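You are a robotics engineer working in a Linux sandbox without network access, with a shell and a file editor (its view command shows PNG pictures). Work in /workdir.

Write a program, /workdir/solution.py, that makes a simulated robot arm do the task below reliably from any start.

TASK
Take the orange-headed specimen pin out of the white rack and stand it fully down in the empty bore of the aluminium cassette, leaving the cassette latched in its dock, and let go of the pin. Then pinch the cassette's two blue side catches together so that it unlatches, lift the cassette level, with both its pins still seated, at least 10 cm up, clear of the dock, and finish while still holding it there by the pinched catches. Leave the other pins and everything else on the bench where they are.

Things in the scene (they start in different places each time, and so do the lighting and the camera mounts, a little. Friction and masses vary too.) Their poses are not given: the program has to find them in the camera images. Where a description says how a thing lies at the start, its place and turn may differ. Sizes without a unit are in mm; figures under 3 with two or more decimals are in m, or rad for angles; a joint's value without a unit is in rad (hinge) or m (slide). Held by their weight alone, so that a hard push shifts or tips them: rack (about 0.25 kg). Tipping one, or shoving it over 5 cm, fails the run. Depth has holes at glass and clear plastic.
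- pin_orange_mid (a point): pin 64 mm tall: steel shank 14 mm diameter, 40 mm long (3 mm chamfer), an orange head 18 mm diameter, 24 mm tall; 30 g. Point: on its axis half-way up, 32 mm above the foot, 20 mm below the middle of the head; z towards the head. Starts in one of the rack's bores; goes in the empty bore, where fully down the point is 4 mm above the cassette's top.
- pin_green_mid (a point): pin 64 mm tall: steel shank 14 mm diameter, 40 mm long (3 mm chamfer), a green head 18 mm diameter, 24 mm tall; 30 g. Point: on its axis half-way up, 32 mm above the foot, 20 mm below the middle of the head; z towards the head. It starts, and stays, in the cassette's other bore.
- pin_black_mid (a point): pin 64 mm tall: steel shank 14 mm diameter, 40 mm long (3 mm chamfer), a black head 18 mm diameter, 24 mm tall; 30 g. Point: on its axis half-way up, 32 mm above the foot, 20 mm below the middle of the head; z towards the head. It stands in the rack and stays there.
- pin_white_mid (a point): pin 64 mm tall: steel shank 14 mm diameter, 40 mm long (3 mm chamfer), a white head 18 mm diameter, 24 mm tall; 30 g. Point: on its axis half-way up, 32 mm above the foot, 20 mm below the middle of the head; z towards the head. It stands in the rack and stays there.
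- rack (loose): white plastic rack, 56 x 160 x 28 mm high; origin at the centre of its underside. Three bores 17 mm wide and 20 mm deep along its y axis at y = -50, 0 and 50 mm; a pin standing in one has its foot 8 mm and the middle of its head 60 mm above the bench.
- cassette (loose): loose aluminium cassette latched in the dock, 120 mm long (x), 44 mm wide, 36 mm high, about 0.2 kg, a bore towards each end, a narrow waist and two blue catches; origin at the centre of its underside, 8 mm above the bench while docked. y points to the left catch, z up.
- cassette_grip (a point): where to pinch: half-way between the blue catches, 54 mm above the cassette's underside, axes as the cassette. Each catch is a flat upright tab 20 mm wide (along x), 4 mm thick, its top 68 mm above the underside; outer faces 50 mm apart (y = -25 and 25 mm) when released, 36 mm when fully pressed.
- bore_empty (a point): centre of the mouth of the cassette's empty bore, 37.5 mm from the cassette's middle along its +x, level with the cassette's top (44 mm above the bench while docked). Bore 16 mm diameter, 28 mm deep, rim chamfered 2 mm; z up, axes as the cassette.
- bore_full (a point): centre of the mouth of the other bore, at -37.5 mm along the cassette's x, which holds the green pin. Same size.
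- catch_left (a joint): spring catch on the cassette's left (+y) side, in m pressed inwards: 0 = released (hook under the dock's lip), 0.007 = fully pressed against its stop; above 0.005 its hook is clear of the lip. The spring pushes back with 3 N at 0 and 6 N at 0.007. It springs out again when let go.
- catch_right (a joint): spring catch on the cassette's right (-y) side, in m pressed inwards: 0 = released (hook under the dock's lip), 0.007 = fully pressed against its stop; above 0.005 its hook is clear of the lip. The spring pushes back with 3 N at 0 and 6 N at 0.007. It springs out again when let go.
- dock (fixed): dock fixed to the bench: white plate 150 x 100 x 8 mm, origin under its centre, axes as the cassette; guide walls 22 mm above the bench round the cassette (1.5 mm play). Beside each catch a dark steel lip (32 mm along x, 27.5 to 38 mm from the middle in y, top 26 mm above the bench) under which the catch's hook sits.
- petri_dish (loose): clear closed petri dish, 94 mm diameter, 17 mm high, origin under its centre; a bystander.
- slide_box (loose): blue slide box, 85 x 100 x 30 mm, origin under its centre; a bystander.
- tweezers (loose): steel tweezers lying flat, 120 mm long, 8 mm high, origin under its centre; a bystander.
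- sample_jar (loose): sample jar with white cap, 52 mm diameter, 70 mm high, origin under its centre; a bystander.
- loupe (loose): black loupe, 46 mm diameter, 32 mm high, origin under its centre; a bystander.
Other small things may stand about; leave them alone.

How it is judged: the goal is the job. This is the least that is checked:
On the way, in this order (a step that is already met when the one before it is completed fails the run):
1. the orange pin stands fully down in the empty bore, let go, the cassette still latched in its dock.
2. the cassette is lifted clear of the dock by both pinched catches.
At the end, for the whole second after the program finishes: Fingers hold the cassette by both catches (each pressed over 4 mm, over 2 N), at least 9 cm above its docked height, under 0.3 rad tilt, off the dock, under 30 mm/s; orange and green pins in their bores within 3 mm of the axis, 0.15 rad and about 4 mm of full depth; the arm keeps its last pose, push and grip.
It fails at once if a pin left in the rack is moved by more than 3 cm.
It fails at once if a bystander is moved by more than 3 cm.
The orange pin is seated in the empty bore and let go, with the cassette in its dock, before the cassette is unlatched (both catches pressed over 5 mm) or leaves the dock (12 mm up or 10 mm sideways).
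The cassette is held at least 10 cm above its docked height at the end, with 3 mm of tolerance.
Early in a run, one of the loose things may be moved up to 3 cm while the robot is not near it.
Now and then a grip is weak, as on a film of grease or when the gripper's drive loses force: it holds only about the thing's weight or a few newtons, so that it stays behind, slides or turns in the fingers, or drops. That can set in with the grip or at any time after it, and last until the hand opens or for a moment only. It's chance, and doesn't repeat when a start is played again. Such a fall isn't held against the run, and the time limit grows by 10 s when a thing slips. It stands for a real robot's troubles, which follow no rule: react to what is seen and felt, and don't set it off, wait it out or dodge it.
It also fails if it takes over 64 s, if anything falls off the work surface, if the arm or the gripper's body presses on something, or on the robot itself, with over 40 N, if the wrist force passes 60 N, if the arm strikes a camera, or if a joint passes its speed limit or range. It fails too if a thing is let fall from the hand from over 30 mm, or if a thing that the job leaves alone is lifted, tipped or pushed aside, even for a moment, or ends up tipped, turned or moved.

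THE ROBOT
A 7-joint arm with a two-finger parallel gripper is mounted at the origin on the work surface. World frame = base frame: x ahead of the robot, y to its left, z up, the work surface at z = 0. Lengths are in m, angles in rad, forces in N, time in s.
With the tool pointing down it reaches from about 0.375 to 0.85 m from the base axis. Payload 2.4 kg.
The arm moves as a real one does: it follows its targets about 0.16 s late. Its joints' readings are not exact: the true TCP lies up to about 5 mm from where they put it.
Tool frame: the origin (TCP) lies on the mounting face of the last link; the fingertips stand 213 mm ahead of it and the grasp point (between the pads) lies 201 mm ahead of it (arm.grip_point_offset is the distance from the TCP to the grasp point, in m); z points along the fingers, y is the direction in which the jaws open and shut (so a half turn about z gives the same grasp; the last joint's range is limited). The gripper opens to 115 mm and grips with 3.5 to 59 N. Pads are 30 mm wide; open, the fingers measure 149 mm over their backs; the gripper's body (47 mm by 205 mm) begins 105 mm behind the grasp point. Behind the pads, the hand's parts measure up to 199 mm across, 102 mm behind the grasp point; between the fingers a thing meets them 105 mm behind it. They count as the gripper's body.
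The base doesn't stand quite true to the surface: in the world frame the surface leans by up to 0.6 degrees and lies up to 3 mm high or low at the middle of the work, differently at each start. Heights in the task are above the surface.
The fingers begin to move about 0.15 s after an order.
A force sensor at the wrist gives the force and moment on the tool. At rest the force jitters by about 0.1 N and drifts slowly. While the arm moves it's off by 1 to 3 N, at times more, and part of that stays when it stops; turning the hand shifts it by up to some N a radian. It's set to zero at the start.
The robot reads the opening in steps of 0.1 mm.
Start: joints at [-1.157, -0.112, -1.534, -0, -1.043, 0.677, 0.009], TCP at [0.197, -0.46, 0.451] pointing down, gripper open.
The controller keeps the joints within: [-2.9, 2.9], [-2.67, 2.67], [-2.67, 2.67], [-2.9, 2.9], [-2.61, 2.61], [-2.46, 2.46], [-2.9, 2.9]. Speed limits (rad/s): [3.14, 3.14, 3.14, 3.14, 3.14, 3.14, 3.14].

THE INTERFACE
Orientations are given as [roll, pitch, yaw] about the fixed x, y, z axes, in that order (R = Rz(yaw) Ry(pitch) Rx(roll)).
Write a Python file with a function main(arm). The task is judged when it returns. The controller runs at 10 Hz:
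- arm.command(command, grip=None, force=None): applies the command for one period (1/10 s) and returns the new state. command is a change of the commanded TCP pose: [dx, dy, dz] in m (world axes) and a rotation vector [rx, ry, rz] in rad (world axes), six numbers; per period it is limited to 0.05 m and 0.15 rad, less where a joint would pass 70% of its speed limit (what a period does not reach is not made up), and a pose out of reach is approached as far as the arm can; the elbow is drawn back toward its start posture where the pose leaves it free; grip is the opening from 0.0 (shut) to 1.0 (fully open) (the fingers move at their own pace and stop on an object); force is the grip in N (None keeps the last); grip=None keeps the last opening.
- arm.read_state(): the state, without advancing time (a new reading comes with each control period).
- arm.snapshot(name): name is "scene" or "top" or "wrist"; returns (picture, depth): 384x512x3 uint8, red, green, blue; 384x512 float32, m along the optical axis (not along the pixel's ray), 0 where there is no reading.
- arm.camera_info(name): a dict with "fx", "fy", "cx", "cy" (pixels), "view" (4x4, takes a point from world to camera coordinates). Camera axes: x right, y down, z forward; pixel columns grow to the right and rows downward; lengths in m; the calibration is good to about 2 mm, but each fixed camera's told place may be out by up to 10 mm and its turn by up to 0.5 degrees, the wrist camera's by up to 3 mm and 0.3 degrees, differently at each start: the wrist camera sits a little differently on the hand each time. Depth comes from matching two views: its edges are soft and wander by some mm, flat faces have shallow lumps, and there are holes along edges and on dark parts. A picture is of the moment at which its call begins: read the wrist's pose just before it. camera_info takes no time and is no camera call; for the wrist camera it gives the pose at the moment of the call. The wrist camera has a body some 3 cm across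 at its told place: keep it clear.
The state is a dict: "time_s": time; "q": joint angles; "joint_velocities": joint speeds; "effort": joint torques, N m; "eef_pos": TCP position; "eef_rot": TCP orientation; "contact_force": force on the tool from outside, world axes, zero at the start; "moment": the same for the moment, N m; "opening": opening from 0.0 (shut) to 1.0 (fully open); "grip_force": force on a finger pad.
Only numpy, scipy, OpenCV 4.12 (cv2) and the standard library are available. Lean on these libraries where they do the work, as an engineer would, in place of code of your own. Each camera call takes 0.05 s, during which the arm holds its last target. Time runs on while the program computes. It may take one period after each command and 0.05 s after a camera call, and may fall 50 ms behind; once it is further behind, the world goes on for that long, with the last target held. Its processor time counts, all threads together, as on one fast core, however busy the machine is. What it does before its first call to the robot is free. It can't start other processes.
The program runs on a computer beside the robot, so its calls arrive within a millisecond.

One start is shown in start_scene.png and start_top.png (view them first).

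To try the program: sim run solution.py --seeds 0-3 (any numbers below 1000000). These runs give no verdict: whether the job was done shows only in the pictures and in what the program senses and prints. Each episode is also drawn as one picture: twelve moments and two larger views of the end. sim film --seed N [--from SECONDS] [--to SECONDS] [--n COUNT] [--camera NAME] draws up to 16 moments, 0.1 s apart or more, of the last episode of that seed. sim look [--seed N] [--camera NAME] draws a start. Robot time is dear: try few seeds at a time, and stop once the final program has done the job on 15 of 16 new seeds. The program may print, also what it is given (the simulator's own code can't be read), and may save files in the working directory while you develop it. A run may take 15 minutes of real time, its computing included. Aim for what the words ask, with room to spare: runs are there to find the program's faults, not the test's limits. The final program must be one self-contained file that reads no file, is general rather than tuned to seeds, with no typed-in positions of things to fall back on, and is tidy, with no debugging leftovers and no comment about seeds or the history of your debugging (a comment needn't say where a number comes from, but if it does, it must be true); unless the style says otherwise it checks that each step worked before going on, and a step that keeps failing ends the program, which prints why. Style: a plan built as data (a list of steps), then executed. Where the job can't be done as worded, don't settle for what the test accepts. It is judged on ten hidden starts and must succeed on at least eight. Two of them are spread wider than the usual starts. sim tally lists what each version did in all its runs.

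View /workdir/start_scene.png

View /workdir/start_top.png

```bash
cd /workdir; ls -la; sim --help; sim run --help; sim look --help; sim film --help; nproc; python3 -c "import numpy, scipy, cv2; print(numpy.__version__, scipy.__version__)"
```

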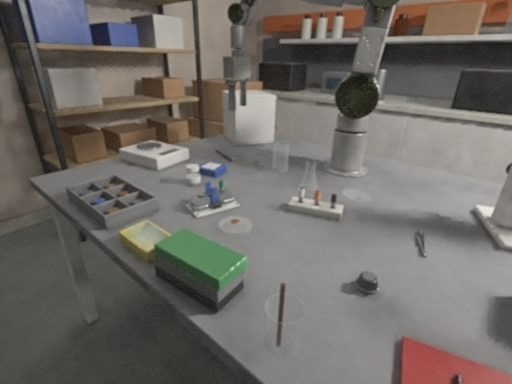

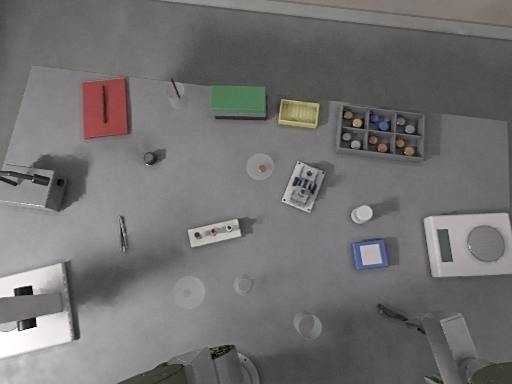

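```text
total 508
drwxr-xr-x  3 agent agent   4096 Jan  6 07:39 .
drwxr-xr-x 23 root  root    4096 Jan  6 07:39 ..
drwxr-xr-x  2 agent agent   4096 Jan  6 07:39 pics
-rw-r--r--  1 agent agent 264735 Jan  1  1970 start_scene.png
-rw-r--r--  1 agent agent 238514 Jan  1  1970 start_top.png
usage: sim [-h] {run,look,film,tally} ...

positional arguments:
  {run,look,film,tally}

options:
  -h, --help            show this help message and exit
usage: sim run [-h] [--seeds SEEDS] [--film] program

positional arguments:
  program

options:
  -h, --help     show this help message and exit
  --seeds SEEDS
  --film
usage: sim look [-h] [--seed SEED] [--camera CAMERA]

options:
  -h, --help       show this help message and exit
  --seed SEED
  --camera CAMERA
usage: sim film [-h] [--seed SEED] [--from START] [--to STOP] [--n N]
                [--camera CAMERA]

options:
  -h, --help       show this help message and exit
  --seed SEED
  --from START
  --to STOP
  --n N
  --camera CAMERA
4
2.3.5 1.16.1
```

```bash
cd /workdir; mkdir -p dev; cat > dev/cap.py <<'E'
import numpy as np, pickle, time, os
def main(arm):
    s=arm.read_state(); print(s, arm.grip_point_offset, [a for a in dir(arm) if not a.startswith('_')])
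    d={}
    for n in ['scene','top','wrist']:
        i=arm.camera_info(n); d[n]=(i,)+tuple(arm.snapshot(n)); print(n,i)
    d['s']=s
    k=len([f for f in os.listdir('/workdir/dev') if f.startswith('cap_')])
    pickle.dump(d,open('/workdir/dev/cap_%d_%d.pkl'%(k,int(d['top'][1].sum())%1000),'wb'))
E
sim run dev/cap.py --seeds 0; ls dev pics; sim look --seed 1 --camera top; sim look --seed 1 --camera wrist
```

```text
seed 0: ran (1.45 s)
  peaks (forces smoothed over 0.04 s; joint_speed as a share of its limit): {'wrist_N': 1.2, 'joint_speed': 0.01}
  printed:
    {'time_s': 0.0, 'q': array([-1.15720573e+00, -1.06721284e-01, -1.54422034e+00,  1.41837905e-03,
           -1.04547394e+00,  6.76736206e-01,  8.83856786e-03]), 'joint_velocities': array([-0.00492103,  0.01914474, -0.02791549,  0.00326582, -0.00908285,
            0.0080468 ,  0.00046028]), 'effort': array([-1.17468142e-01, -3.36169059e+01,  3.90874522e+01, -1.77843339e+00,
            2.77149549e+00,  7.69399775e-02,  4.10624592e-03]), 'eef_pos': array([ 0.19642311, -0.4575213 ,  0.44282279]), 'eef_rot': array([ 3.14034682, -0.01812812,  1.97576089]), 'contact_force': array([0., 0., 0.]), 'moment': array([-0.00395441, -0.00255786, -0.00594806]), 'grip_force': 0.0, 'opening': 1.0003468609087756} 0.2013 ['MotionError', 'camera_info', 'command', 'grip_point_offset', 'read_state', 'snapshot']
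    scene {'fx': 291.591719102639, 'fy': 291.591719102639, 'cx': 255.009536405324, 'cy': 189.70613334074957, 'view': array([[-0.62233221,  0.78258682,  0.01613962,  0.35709844],
           [ 0.35672768,  0.30191132, -0.88407857, -0.13672031],
           [-0.69674097, -0.54443312, -0.46705952,  1.28808765],
           [ 0.        ,  0.        ,  0.        ,  1.        ]])}
    top {'fx': 368.37462447897195, 'fy': 368.37462447897195, 'cx': 252.8141378153359, 'cy': 191.5929329923409, 'view': array([[-0.02690891, -0.99960476, -0.00813828, -0.01618701],
           [-0.97407268,  0.02804928, -0.22448977,  0.57283142],
           [ 0.22462932,  0.00188651, -0.97444246,  1.08303011],
           [ 0.        ,  0.        ,  0.        ,  1.        ]])}
    wrist {'fx': 399.8104863178368, 'fy': 399.8104863178368, 'cx': 258.8107306014386, 'cy': 190.07322372044635, 'view': array([[-0.91877371, -0.39478039, -0.00182253,  0.00154463],
           [-0.38345162,  0.89129101,  0.24200246,  0.44692086],
           [-0.09391342,  0.22304435, -0.97027392,  0.54524852],
           [ 0.        ,  0.        ,  0.        ,  1.        ]])}
1 run
dev:
cap.py
cap_0_742.pkl

pics:
picture: /workdir/pics/look_1.png
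picture: /workdir/pics/look_2.png
```

View /workdir/pics/look_1.png

View /workdir/pics/look_2.png

```bash
cd /workdir; cat > dev/a.py <<'E'
import pickle,numpy as np,glob
from scipy.spatial.transform import Rotation as R
d=pickle.load(open(glob.glob('dev/cap_0*')[0],'rb'))
s=d['s'];T=np.eye(4);T[:3,:3]=R.from_euler('xyz',s['eef_rot']).as_matrix();T[:3,3]=s['eef_pos']
np.set_printoptions(precision=4,suppress=True)
print(np.linalg.inv(T)@np.linalg.inv(d['wrist'][0]['view']))
for n in ['scene','top']: print(np.linalg.inv(d[n][0]['view']))
E
python3 dev/a.py; for s in 2 3 4 5 6 7; do sim look --seed $s --camera top; done; python3 -c "
import cv2,numpy as np
im=[cv2.imread('pics/look_%d.png'%i) for i in range(3,9)]
print(im[0].shape)
cv2.imwrite('dev/m.png',np.vstack([np.hstack(im[:3]),np.hstack(im[3:])]))"
```

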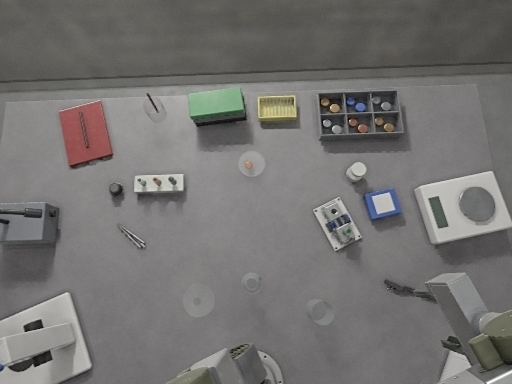

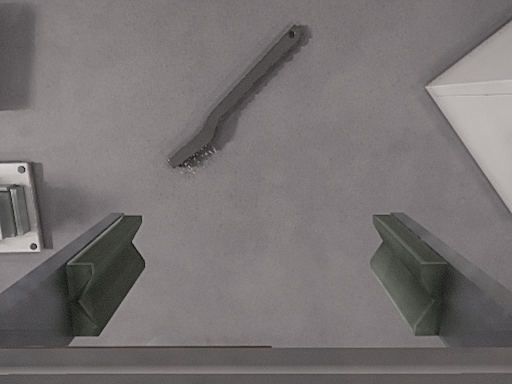

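```text
[[-0.0009  0.9745  0.2244 -0.0681]
 [-1.     -0.001   0.0003  0.001 ]
 [ 0.0006 -0.2244  0.9745  0.0207]
 [ 0.      0.      0.      1.    ]]
[[-0.6223  0.3567 -0.6967  1.1685]
 [ 0.7826  0.3019 -0.5444  0.4631]
 [ 0.0161 -0.8841 -0.4671  0.475 ]
 [ 0.      0.      0.      1.    ]]
[[-0.0269 -0.9741  0.2246  0.3143]
 [-0.9996  0.028   0.0019 -0.0343]
 [-0.0081 -0.2245 -0.9744  1.1838]
 [ 0.      0.      0.      1.    ]]
picture: /workdir/pics/look_3.png
picture: /workdir/pics/look_4.png
picture: /workdir/pics/look_5.png
picture: /workdir/pics/look_6.png
picture: /workdir/pics/look_7.png
picture: /workdir/pics/look_8.png
(384, 512, 3)
```

View /workdir/dev/m.png

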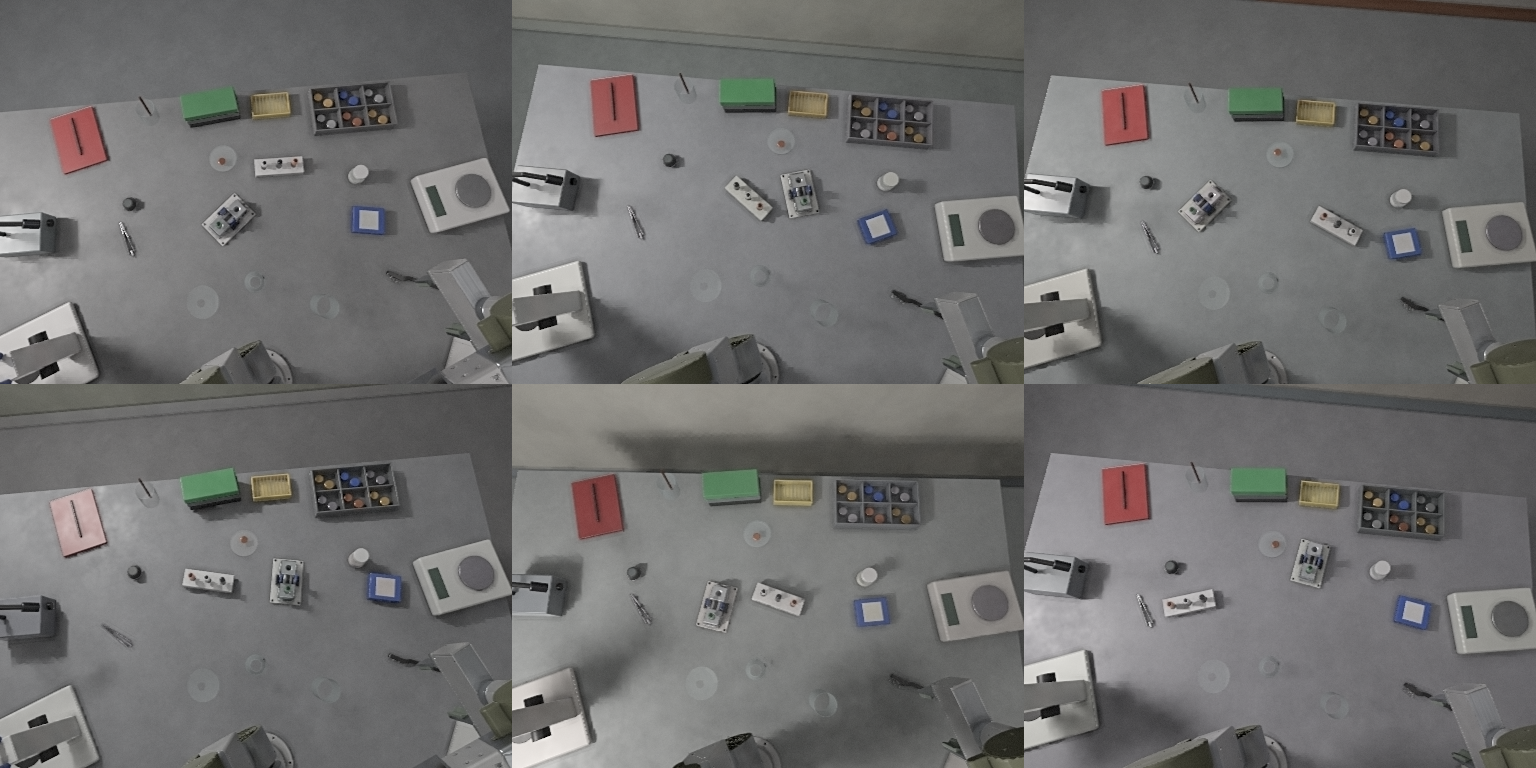

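```bash
cd /workdir; cat > dev/a.py <<'E'
import pickle,numpy as np,glob,cv2
d=pickle.load(open(glob.glob('dev/cap_0*')[0],'rb'))
def cloud(i,dep):
    v,u=np.mgrid[:384,:512]
    p=np.stack([(u-i['cx'])/i['fx']*dep,(v-i['cy'])/i['fy']*dep,dep],-1)
    T=np.linalg.inv(i['view']);return p@T[:3,:3].T+T[:3,3]
out=[]
for n in ['top','wrist']:
    i,im,dep=d[n];P=cloud(i,dep)
    h=cv2.applyColorMap(np.clip((P[...,2]+.02)/.1*255,0,255).astype(np.uint8),cv2.COLORMAP_TURBO);h[dep==0]=0
    a=np.hstack([im[...,::-1],h]) if n=='wrist' else np.hstack([cv2.resize(x[130:280,170:370],(512,384),interpolation=cv2.INTER_NEAREST) for x in (im[...,::-1],h)])
    out.append(a)
cv2.imwrite('dev/m.png',np.vstack(out))
E
python3 dev/a.py
```

View /workdir/dev/m.png

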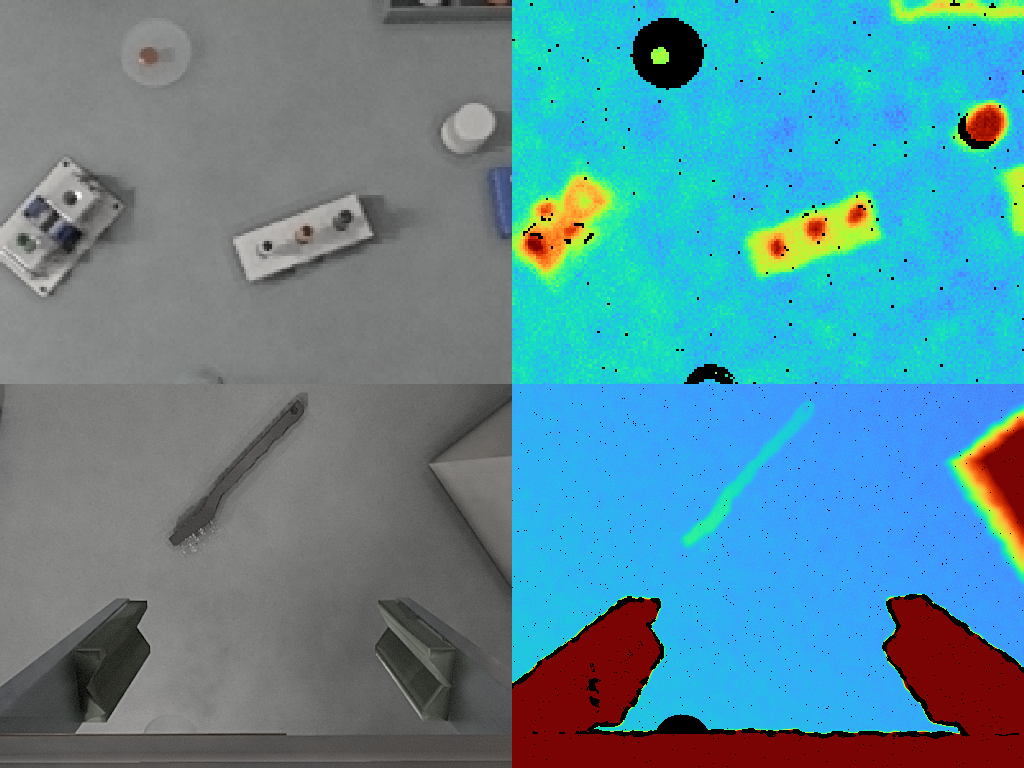

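```bash
cd /workdir; cat > dev/cap2.py <<'E'
import numpy as np, pickle, time, os, cv2
from scipy.spatial.transform import Rotation as R
def cloud(i,dep):
    v,u=np.mgrid[:384,:512]
    p=np.stack([(u-i['cx'])/i['fx']*dep,(v-i['cy'])/i['fy']*dep,dep],-1)
    T=np.linalg.inv(i['view']);return p@T[:3,:3].T+T[:3,3]
G=.004
def hmap(i,dep):
    P=cloud(i,dep)[dep>0]
    P=P[(P[:,0]>.3)&(P[:,0]<.9)&(abs(P[:,1])<.5)]
    A=np.c_[P[:,:2],np.ones(len(P))];c=np.zeros(3)
    for t in (.025,.01,.005,.003):
        m=abs(P[:,2]-A@c)<t;c=np.linalg.lstsq(A[m][::5],P[m,2][::5],rcond=None)[0]
    h=P[:,2]-A@c
    H=np.full((150,250),-1,np.float32);np.maximum.at(H,(((P[:,0]-.3)/G).astype(int),((P[:,1]+.5)/G).astype(int)),h)
    return np.clip(np.where(H==-1,cv2.medianBlur(H,3),H),0,.1)
def rack(x,y):
    h=.028*((abs(x)<.028)&(abs(y)<.08))
    for k in(-.05,0,.05):h=np.where(np.hypot(x,y-k)<.009,.072,h)
    return h,(abs(x)<.045)&(abs(y)<.097)
def dock(x,y):
    h=.008*((abs(x)<.075)&(abs(y)<.05))
    h=np.where((abs(x)<.066)&(abs(y)<.028),.022,h)
    h=np.where((abs(x)<.016)&(abs(y)<.038),.026,h)
    h=np.where((abs(x)<.06)&(abs(y)<.022),.044,h)
    h=np.where((abs(x)<.01)&(abs(abs(y)-.023)<.004),.07,h)
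    h=np.where(np.hypot(x+.0375,y)<.009,.08,h)
    return h,(abs(x)<.085)&(abs(y)<.06)
def find(H,f):
    x,y=np.mgrid[-26:27,-26:27]*G;best=[]
    for a in np.radians(np.arange(0,360,8)):
        h,m=f(np.cos(a)*x+np.sin(a)*y,-np.sin(a)*x+np.cos(a)*y)
        r=cv2.matchTemplate(H,cv2.GaussianBlur(h.astype(np.float32),(0,0),.8),cv2.TM_SQDIFF,mask=m.astype(np.float32))/m.sum()
        k=np.unravel_index(r.argmin(),r.shape);best.append((r.min()**.5,.3+(k[0]+26.5)*G,-.5+(k[1]+26.5)*G,a))
    return min(best)
def main(arm):
    d={}
    def snap(k,n='wrist'):
        s=arm.read_state();i=arm.camera_info(n);d[k]=(i,)+tuple(arm.snapshot(n))+(s,)
    snap('top','top');snap('scene','scene')
    t=time.process_time()
    H=hmap(d['top'][0],d['top'][2]);r=find(H,rack);c=find(H,dock);print(r,c,time.process_time()-t)
    s=arm.read_state();cur=[s['eef_pos'].copy(),R.from_euler('xyz',s['eef_rot'])]
    def go(p,yaw,grip=None,v=.4):
        Rt=R.from_euler('xyz',[np.pi,0,yaw]);p=np.array(p)+[0,0,.2013]
        dp=p-cur[0];dr=(Rt*cur[1].inv()).as_rotvec()
        n=int(max(np.linalg.norm(dp)/v*15,np.linalg.norm(dr)/1.2*15,4));u=np.diff(.5-.5*np.cos(np.linspace(0,np.pi,n+1)))
        for w in u: s=arm.command(np.r_[dp*w,dr*w],grip=grip)
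        cur[:]=p,Rt
        for k in range(7):
            s=arm.command(np.zeros(6));print(k,np.round((s['eef_pos']-p)*1000,1),np.round((R.from_euler('xyz',s['eef_rot'])*Rt.inv()).as_rotvec(),4),s['contact_force'].round(1),round(s['opening'],3))
        print(s['time_s'],s['q'].round(2))
    near=lambda a:np.pi+(a+np.pi/2)%np.pi-np.pi/2
    y=near(c[3]);go([c[1],c[2],.16],y);snap('d1')
    go([c[1],c[2],.105],y);snap('d2')
    go([c[1],c[2],.105],y+np.pi/2*np.sign(np.pi-y));snap('d3')
    y=near(r[3]+np.pi/2);go([r[1],r[2],.16],y,0.0);snap('r1')
    go([r[1],r[2],.105],y,.35);snap('r2')
    pickle.dump(d,open('/workdir/dev/c2.pkl','wb'))
E
sim run dev/cap2.py --seeds 0; cat > dev/show.py <<'E'
import pickle,sys,cv2,numpy as np
sys.path.insert(0,'dev');from cap2 import cloud
d=pickle.load(open('dev/c2.pkl','rb'))
for k in ['d1','d2','d3','r1','r2']:
    i,im,dep,s=d[k];P=cloud(i,dep)
    h=cv2.applyColorMap(np.clip((P[...,2]+.01)/.1*255,0,255).astype(np.uint8),cv2.COLORMAP_TURBO);h[dep==0]=0
    cv2.imwrite('dev/%s.png'%k,cv2.resize(np.hstack([im[...,::-1],h]),None,fx=1.8,fy=1.8,interpolation=cv2.INTER_CUBIC))
E
python3 dev/show.py
```

View /workdir/dev/d2.png

View /workdir/dev/d3.png

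View /workdir/dev/r2.png

```text
seed 0: ran (13.27 s, 0.22 s of it while the program computed)
  peaks (forces smoothed over 0.04 s; joint_speed as a share of its limit): {'wrist_N': 1.88, 'joint_speed': 0.41}
  printed:
    (np.float64(0.005925233142978056), np.float64(0.482), np.float64(-0.138), np.float64(3.490658503988659)) (np.float64(0.006402482369880939), np.float64(0.506), np.float64(0.17000000000000004), np.float64(5.585053606381854)) 0.274675286
    0 [-1.9 -4.5  8.4] [-0.0124 -0.0124 -0.0013] [-2.  -0.5  0. ] 1.0
    1 [-0.7 -3.2  8.5] [-0.0129 -0.0126 -0.0009] [-1.4  0.1 -0.9] 1.0
    2 [-0.  -2.8  8.8] [-0.0129 -0.0132 -0.001 ] [-1.7 -0.2 -0.4] 1.0
    3 [ 0.2 -2.6  8.8] [-0.0128 -0.0134 -0.0009] [-1.7 -0.2 -0.6] 1.0
    4 [ 0.3 -2.5  8.7] [-0.0128 -0.0133 -0.0008] [-1.9  0.1 -0.6] 1.0
    5 [ 0.4 -2.3  8.7] [-0.0129 -0.0132 -0.0006] [-1.9  0.2 -0.7] 1.0
    6 [ 0.4 -2.2  8.6] [-0.0129 -0.0132 -0.0005] [-2.   0.2 -0.6] 1.0
    3.6167 [ 0.34 -0.   -1.59 -0.02 -0.95  0.59  1.04]
    0 [-0.5 -2.3 12.6] [-0.015  -0.0065 -0.0002] [-2.1 -1.1 -1.9] 1.0
    1 [ 0.2 -2.1  9.5] [-0.0137 -0.0104 -0.0002] [-1.6 -0.3 -0.7] 1.0
    2 [ 0.9 -1.9  9.8] [-0.0123 -0.0144 -0.0002] [-1.9  0.3 -0.7] 1.0
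    3 [ 0.7 -1.9  9.3] [-0.0125 -0.0139 -0.0002] [-2.   0.3 -1.1] 1.0
    4 [ 0.7 -2.   9.1] [-0.0127 -0.0142 -0.0001] [-1.6  0.1 -0.6] 1.0
    5 [ 0.6 -2.1  9. ] [-0.0128 -0.0141 -0.0002] [-1.9 -0.2 -0.8] 1.0
    6 [ 0.6 -2.1  8.9] [-0.0128 -0.0141 -0.0002] [-2.  -0.  -0.7] 1.0
    4.7667 [ 0.34  0.03 -1.67 -0.02 -0.91  0.52  1.04]
    0 [-0.4 -0.4  5.8] [ 0.0087 -0.0103 -0.0082] [-4.3 -4.6 -0.7] 1.0
    1 [-0.2 -0.9  5.7] [ 0.0099 -0.0099 -0.0011] [-4.8 -4.5 -0.4] 1.0
    2 [ 0.  -1.5  6.4] [ 0.0112 -0.0109  0.0004] [-4.5 -4.6 -0.4] 1.0
    3 [ 0.1 -1.9  7.1] [ 0.012  -0.0118  0.0003] [-4.5 -4.5 -0.4] 1.0
    4 [ 0.2 -2.1  7.5] [ 0.0126 -0.0125 -0.    ] [-4.5 -4.4 -0.7] 1.0
    5 [ 0.2 -2.2  7.7] [ 0.0129 -0.0127 -0.0002] [-4.3 -4.5 -0.6] 1.0
    6 [ 0.2 -2.3  7.7] [ 0.013  -0.0127 -0.0003] [-4.5 -4.5 -0.7] 1.0
    7.4167 [ 0.32  0.03 -1.67  0.01 -0.91  0.51 -0.55]
    0 [ 0.  -0.5  9.4] [-0.0166 -0.0077  0.0083] [-0.2  0.7 -0.7] 0.004
    1 [ 0.2 -1.3  9. ] [-0.0168 -0.006   0.0027] [-0.1  0.2 -0.8] 0.004
    2 [ 0.3 -1.5  8.7] [-0.0169 -0.0053  0.0009] [ 0.1  0.  -0.6] 0.004
    3 [ 0.3 -1.7  8.6] [-0.0172 -0.0049  0.0003] [ 0.4  0.4 -0.4] 0.004
    4 [ 0.3 -1.8  8.6] [-0.0173 -0.0047  0.0001] [ 0.1  0.1 -0.5] 0.004
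    5 [ 0.3 -1.9  8.6] [-0.0174 -0.0046 -0.    ] [ 0.4  0.2 -0.3] 0.004
    6 [ 0.3 -1.9  8.6] [-0.0175 -0.0046 -0.0001] [ 0.1  0.3 -0.3] 0.004
    10.7667 [-0.27 -0.09 -1.67 -0.02 -0.99  0.56  0.96]
    0 [-0.5 -1.8 12.7] [-0.0158  0.0018 -0.0002] [-0.7 -0.4 -1.7] 0.324
    1 [ 0.1 -2.   9.6] [-0.017  -0.0019 -0.0002] [ 0.1 -0.6 -1.6] 0.347
    2 [ 0.9 -2.2  9.7] [-0.0181 -0.0059 -0.0002] [ 0.3  0.1 -0.6] 0.35
    3 [ 0.7 -2.1  9.2] [-0.018  -0.0055 -0.0002] [-0.2  0.1 -0.6] 0.35
    4 [ 0.6 -2.1  9. ] [-0.018  -0.0055 -0.0001] [ 0.1  0.1 -0.5] 0.35
    5 [ 0.5 -2.1  8.9] [-0.0179 -0.0052 -0.0002] [ 0.2  0.1 -0.6] 0.35
    6 [ 0.5 -2.1  8.8] [-0.0179 -0.0053 -0.0002] [ 0.4  0.1 -0.4] 0.35
    11.9167 [-0.27 -0.05 -1.75 -0.02 -0.95  0.49  0.96]
seed 0 drawn, picture: /workdir/pics/film_2_0.png
1 run
```

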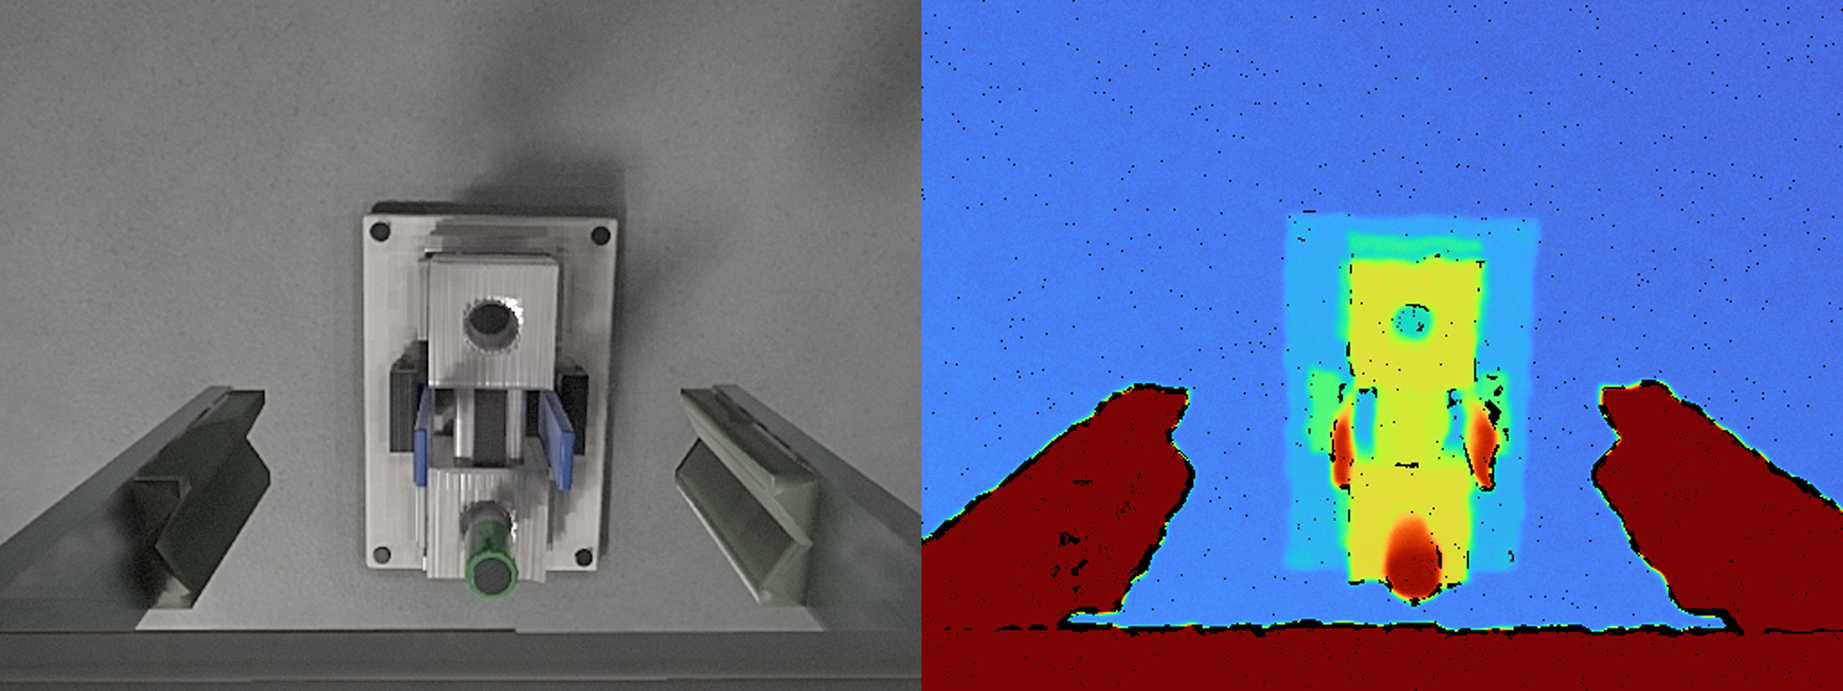

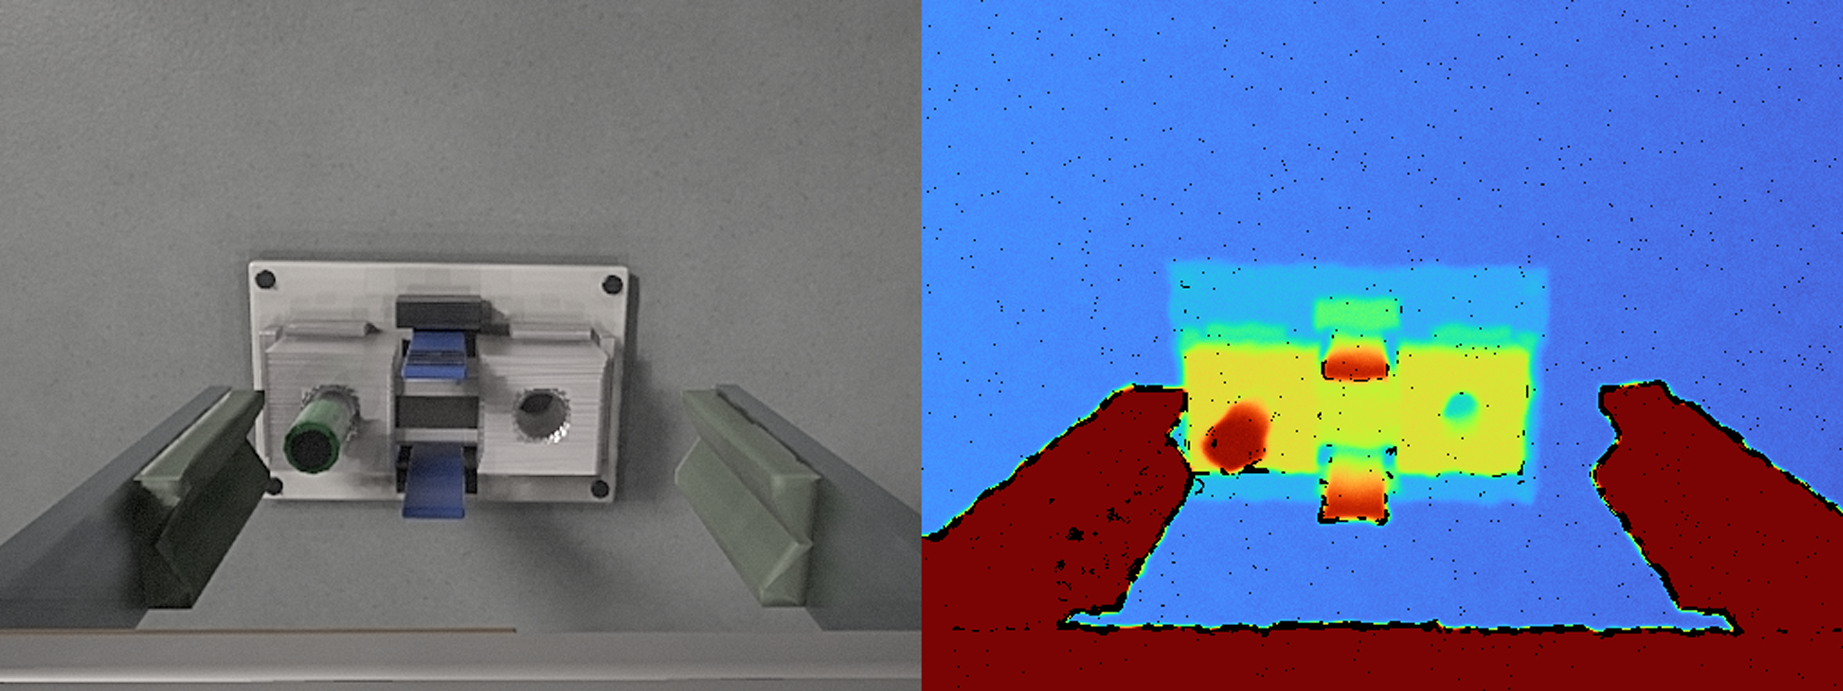

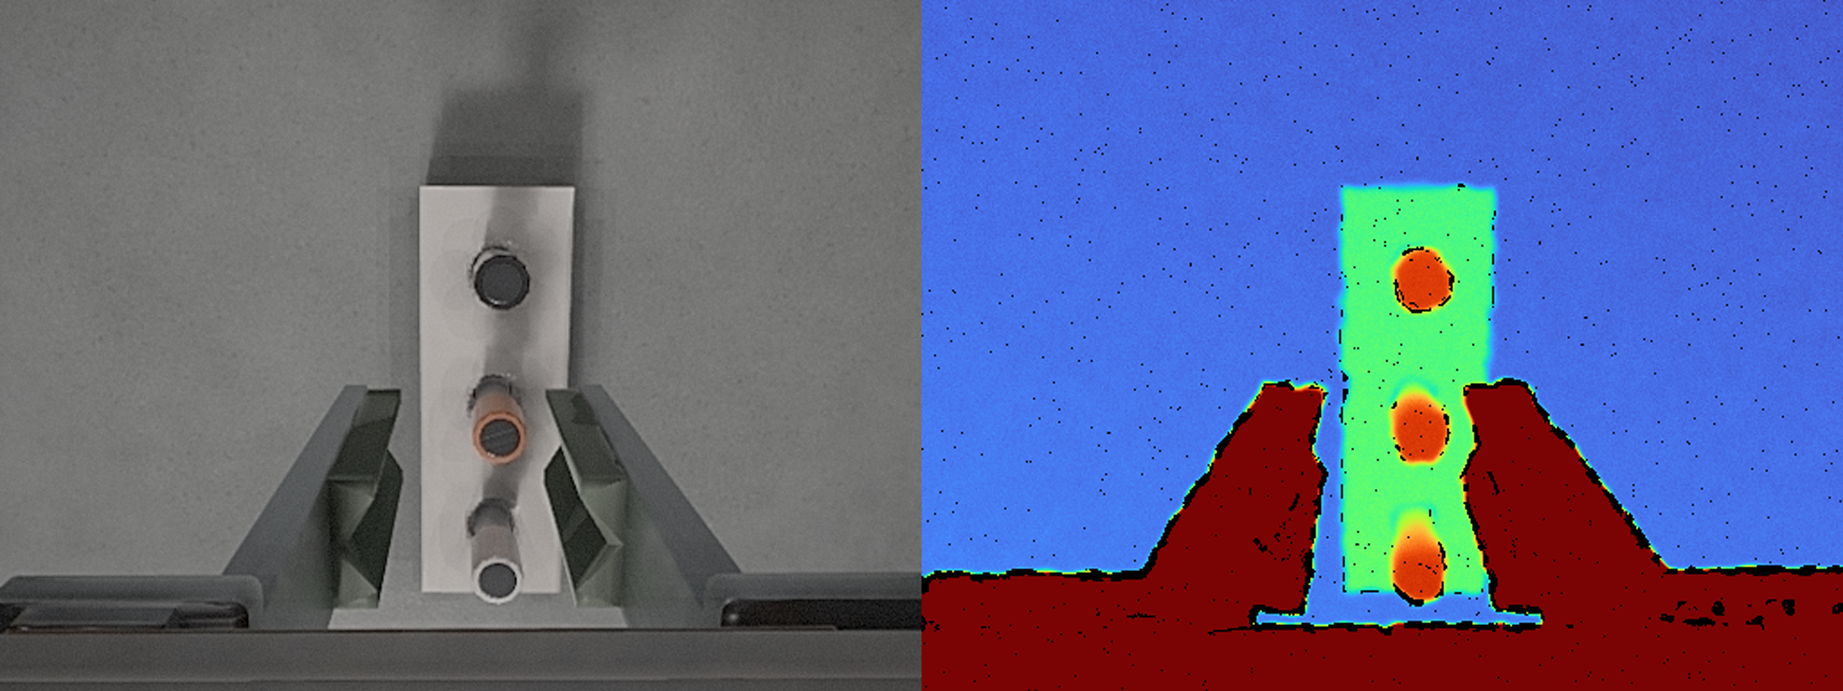

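```bash
cd /workdir; cat > dev/a.py <<'E'
import pickle,sys,cv2,numpy as np
from scipy.spatial.transform import Rotation as R
sys.path.insert(0,'dev');from cap2 import cloud
d=pickle.load(open('dev/c2.pkl','rb'))
cv2.imwrite('dev/m.png',np.hstack([cv2.resize(d['r1'][1][180:384,156:356,::-1],None,fx=4,fy=4,interpolation=cv2.INTER_CUBIC),cv2.resize(cv2.convertScaleAbs(d['d1'][1][180:384,0:200,::-1],alpha=2.2),None,fx=4,fy=4,interpolation=cv2.INTER_CUBIC)]))
i,im,dep,s=d['d1'];P=cloud(i,dep)[dep>0];Rm=R.from_euler('xyz',s['eef_rot']).as_matrix();Q=(P-s['eef_pos'])@Rm*1000
Q=Q[(Q[:,2]<230)&(Q[:,2]>140)]
for sg in (1,-1):
  for z in range(145,220,10):
    m=(abs(Q[:,2]-z)<5)&(Q[:,1]*sg>0)
    print(z,[round(np.median(Q[m&(abs(Q[:,0]-x)<1),1]),1) if (m&(abs(Q[:,0]-x)<1)).any() else None for x in range(-16,18,2)].__repr__().replace('np.float64',''))
for k in ['d1','d2','d3']:
    i,im,dep,s=d[k];P=cloud(i,dep)
    m=(dep>0)&(abs(P[...,2])<.006);A=np.c_[P[m][:,:2]-[.5,.17],np.ones(m.sum())];print(np.linalg.lstsq(A,P[m][:,2],rcond=None)[:2],m.sum())
# ortho
o=[]
for k in ['d2','d3']:
  i,im,dep,s=d[k]
  for z in (.008,.044):
    x,y=np.mgrid[-90:90:.25,-60:60:.25]/1000;a=5.585
    W=np.stack([.506+np.cos(a)*x-np.sin(a)*y,.17+np.sin(a)*x+np.cos(a)*y,x*0+z],-1)@i['view'][:3,:3].T+i['view'][:3,3]
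    o.append(cv2.remap(im,(W[...,0]/W[...,2]*i['fx']+i['cx']).astype('f'),(W[...,1]/W[...,2]*i['fy']+i['cy']).astype('f'),cv2.INTER_CUBIC)[...,::-1])
cv2.imwrite('dev/o.png',np.hstack(o))
E
python3 dev/a.py
```

View /workdir/dev/m.png

View /workdir/dev/o.png

View /workdir/pics/film_2_0.png

```text
145 [None, (67.5), (66.5), (64.1), (64.4), (64.1), (64.9), (64.9), (64.9), (64.9), (64.7), (64.8), (64.6), (64.3), (63.2), (63.0), (64.6)]
155 [None, (66.7), (63.8), (56.6), (57.2), (57.7), (58.9), (60.0), (61.2), (61.7), (61.3), (60.2), (59.5), (58.3), (57.2), (56.8), (58.5)]
165 [None, (68.2), (64.0), (57.0), (56.5), (57.3), (58.6), (60.2), (61.2), (61.7), (61.6), (60.8), (60.0), (58.9), (57.4), (57.3), (58.1)]
175 [None, None, (64.3), (57.3), (57.3), (57.9), (58.4), (59.5), (60.9), (61.9), (61.7), (60.8), (59.9), (58.5), (57.2), (57.0), (57.8)]
185 [None, None, (62.8), (56.7), (57.1), (57.8), (59.0), (60.0), (60.6), (61.2), (61.0), (60.3), (59.1), (58.1), (57.0), (57.0), (57.7)]
195 [None, None, (64.2), (56.4), (56.8), (57.9), (59.2), (60.2), (61.1), (61.6), (61.4), (60.3), (59.0), (58.0), (57.3), (57.0), (57.7)]
205 [None, None, (63.5), (62.1), (75.3), (78.9), (59.6), (60.4), (61.4), (61.7), (61.6), (60.8), (59.6), (58.3), (57.5), (58.1), (57.8)]
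215 [None, None, None, (67.5), (65.5), (78.0), (71.0), (60.8), (62.7), (63.2), (64.2), (63.9), (62.6), (63.0), (61.2), (59.5), (60.0)]
145 [None, (-70.6), (-68.6), (-67.1), (-67.3), (-67.3), (-67.0), (-67.2), (-67.4), (-67.4), (-67.2), (-67.5), (-67.4), (-67.2), (-66.9), (-66.7), (-67.9)]
155 [None, (-68.8), (-64.3), (-58.8), (-60.9), (-61.8), (-61.4), (-62.3), (-63.1), (-63.6), (-63.1), (-62.0), (-61.1), (-60.3), (-59.6), (-59.6), (-62.7)]
165 [None, (-69.1), (-64.8), (-58.4), (-58.8), (-60.0), (-61.7), (-62.6), (-63.3), (-63.7), (-63.2), (-62.2), (-61.3), (-60.4), (-59.4), (-59.0), (-60.2)]
175 [None, (-70.1), (-65.9), (-58.3), (-58.4), (-59.4), (-60.8), (-62.3), (-63.7), (-64.3), (-63.4), (-62.2), (-61.2), (-60.1), (-59.2), (-59.1), (-59.7)]
185 [None, (-70.9), (-66.4), (-58.5), (-58.4), (-59.4), (-60.7), (-61.6), (-63.1), (-64.1), (-63.5), (-61.9), (-60.9), (-60.1), (-59.3), (-59.8), (-60.7)]
195 [None, (-67.9), (-65.2), (-58.9), (-58.9), (-59.8), (-60.8), (-62.1), (-62.9), (-63.7), (-63.5), (-62.7), (-61.5), (-60.2), (-59.1), (-59.1), (-60.1)]
205 [None, (-69.7), (-65.0), (-59.2), (-59.3), (-60.2), (-61.4), (-62.7), (-63.7), (-63.8), (-63.4), (-62.3), (-61.3), (-60.1), (-59.1), (-59.4), (-60.0)]
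215 [None, None, (-72.7), (-66.5), (-61.3), (-71.2), (-62.2), (-63.3), (-64.2), (-65.9), (-66.0), (-65.8), (-65.6), (-62.0), (-61.3), (-60.1), (-60.1)]
(array([-0.00427695,  0.01082819,  0.00495866]), array([0.05157693])) 95715
(array([-0.00442211,  0.01093955,  0.00501887]), array([0.04614543])) 98173
(array([-0.00951277,  0.00807137,  0.00506643]), array([0.03549149])) 74597
```

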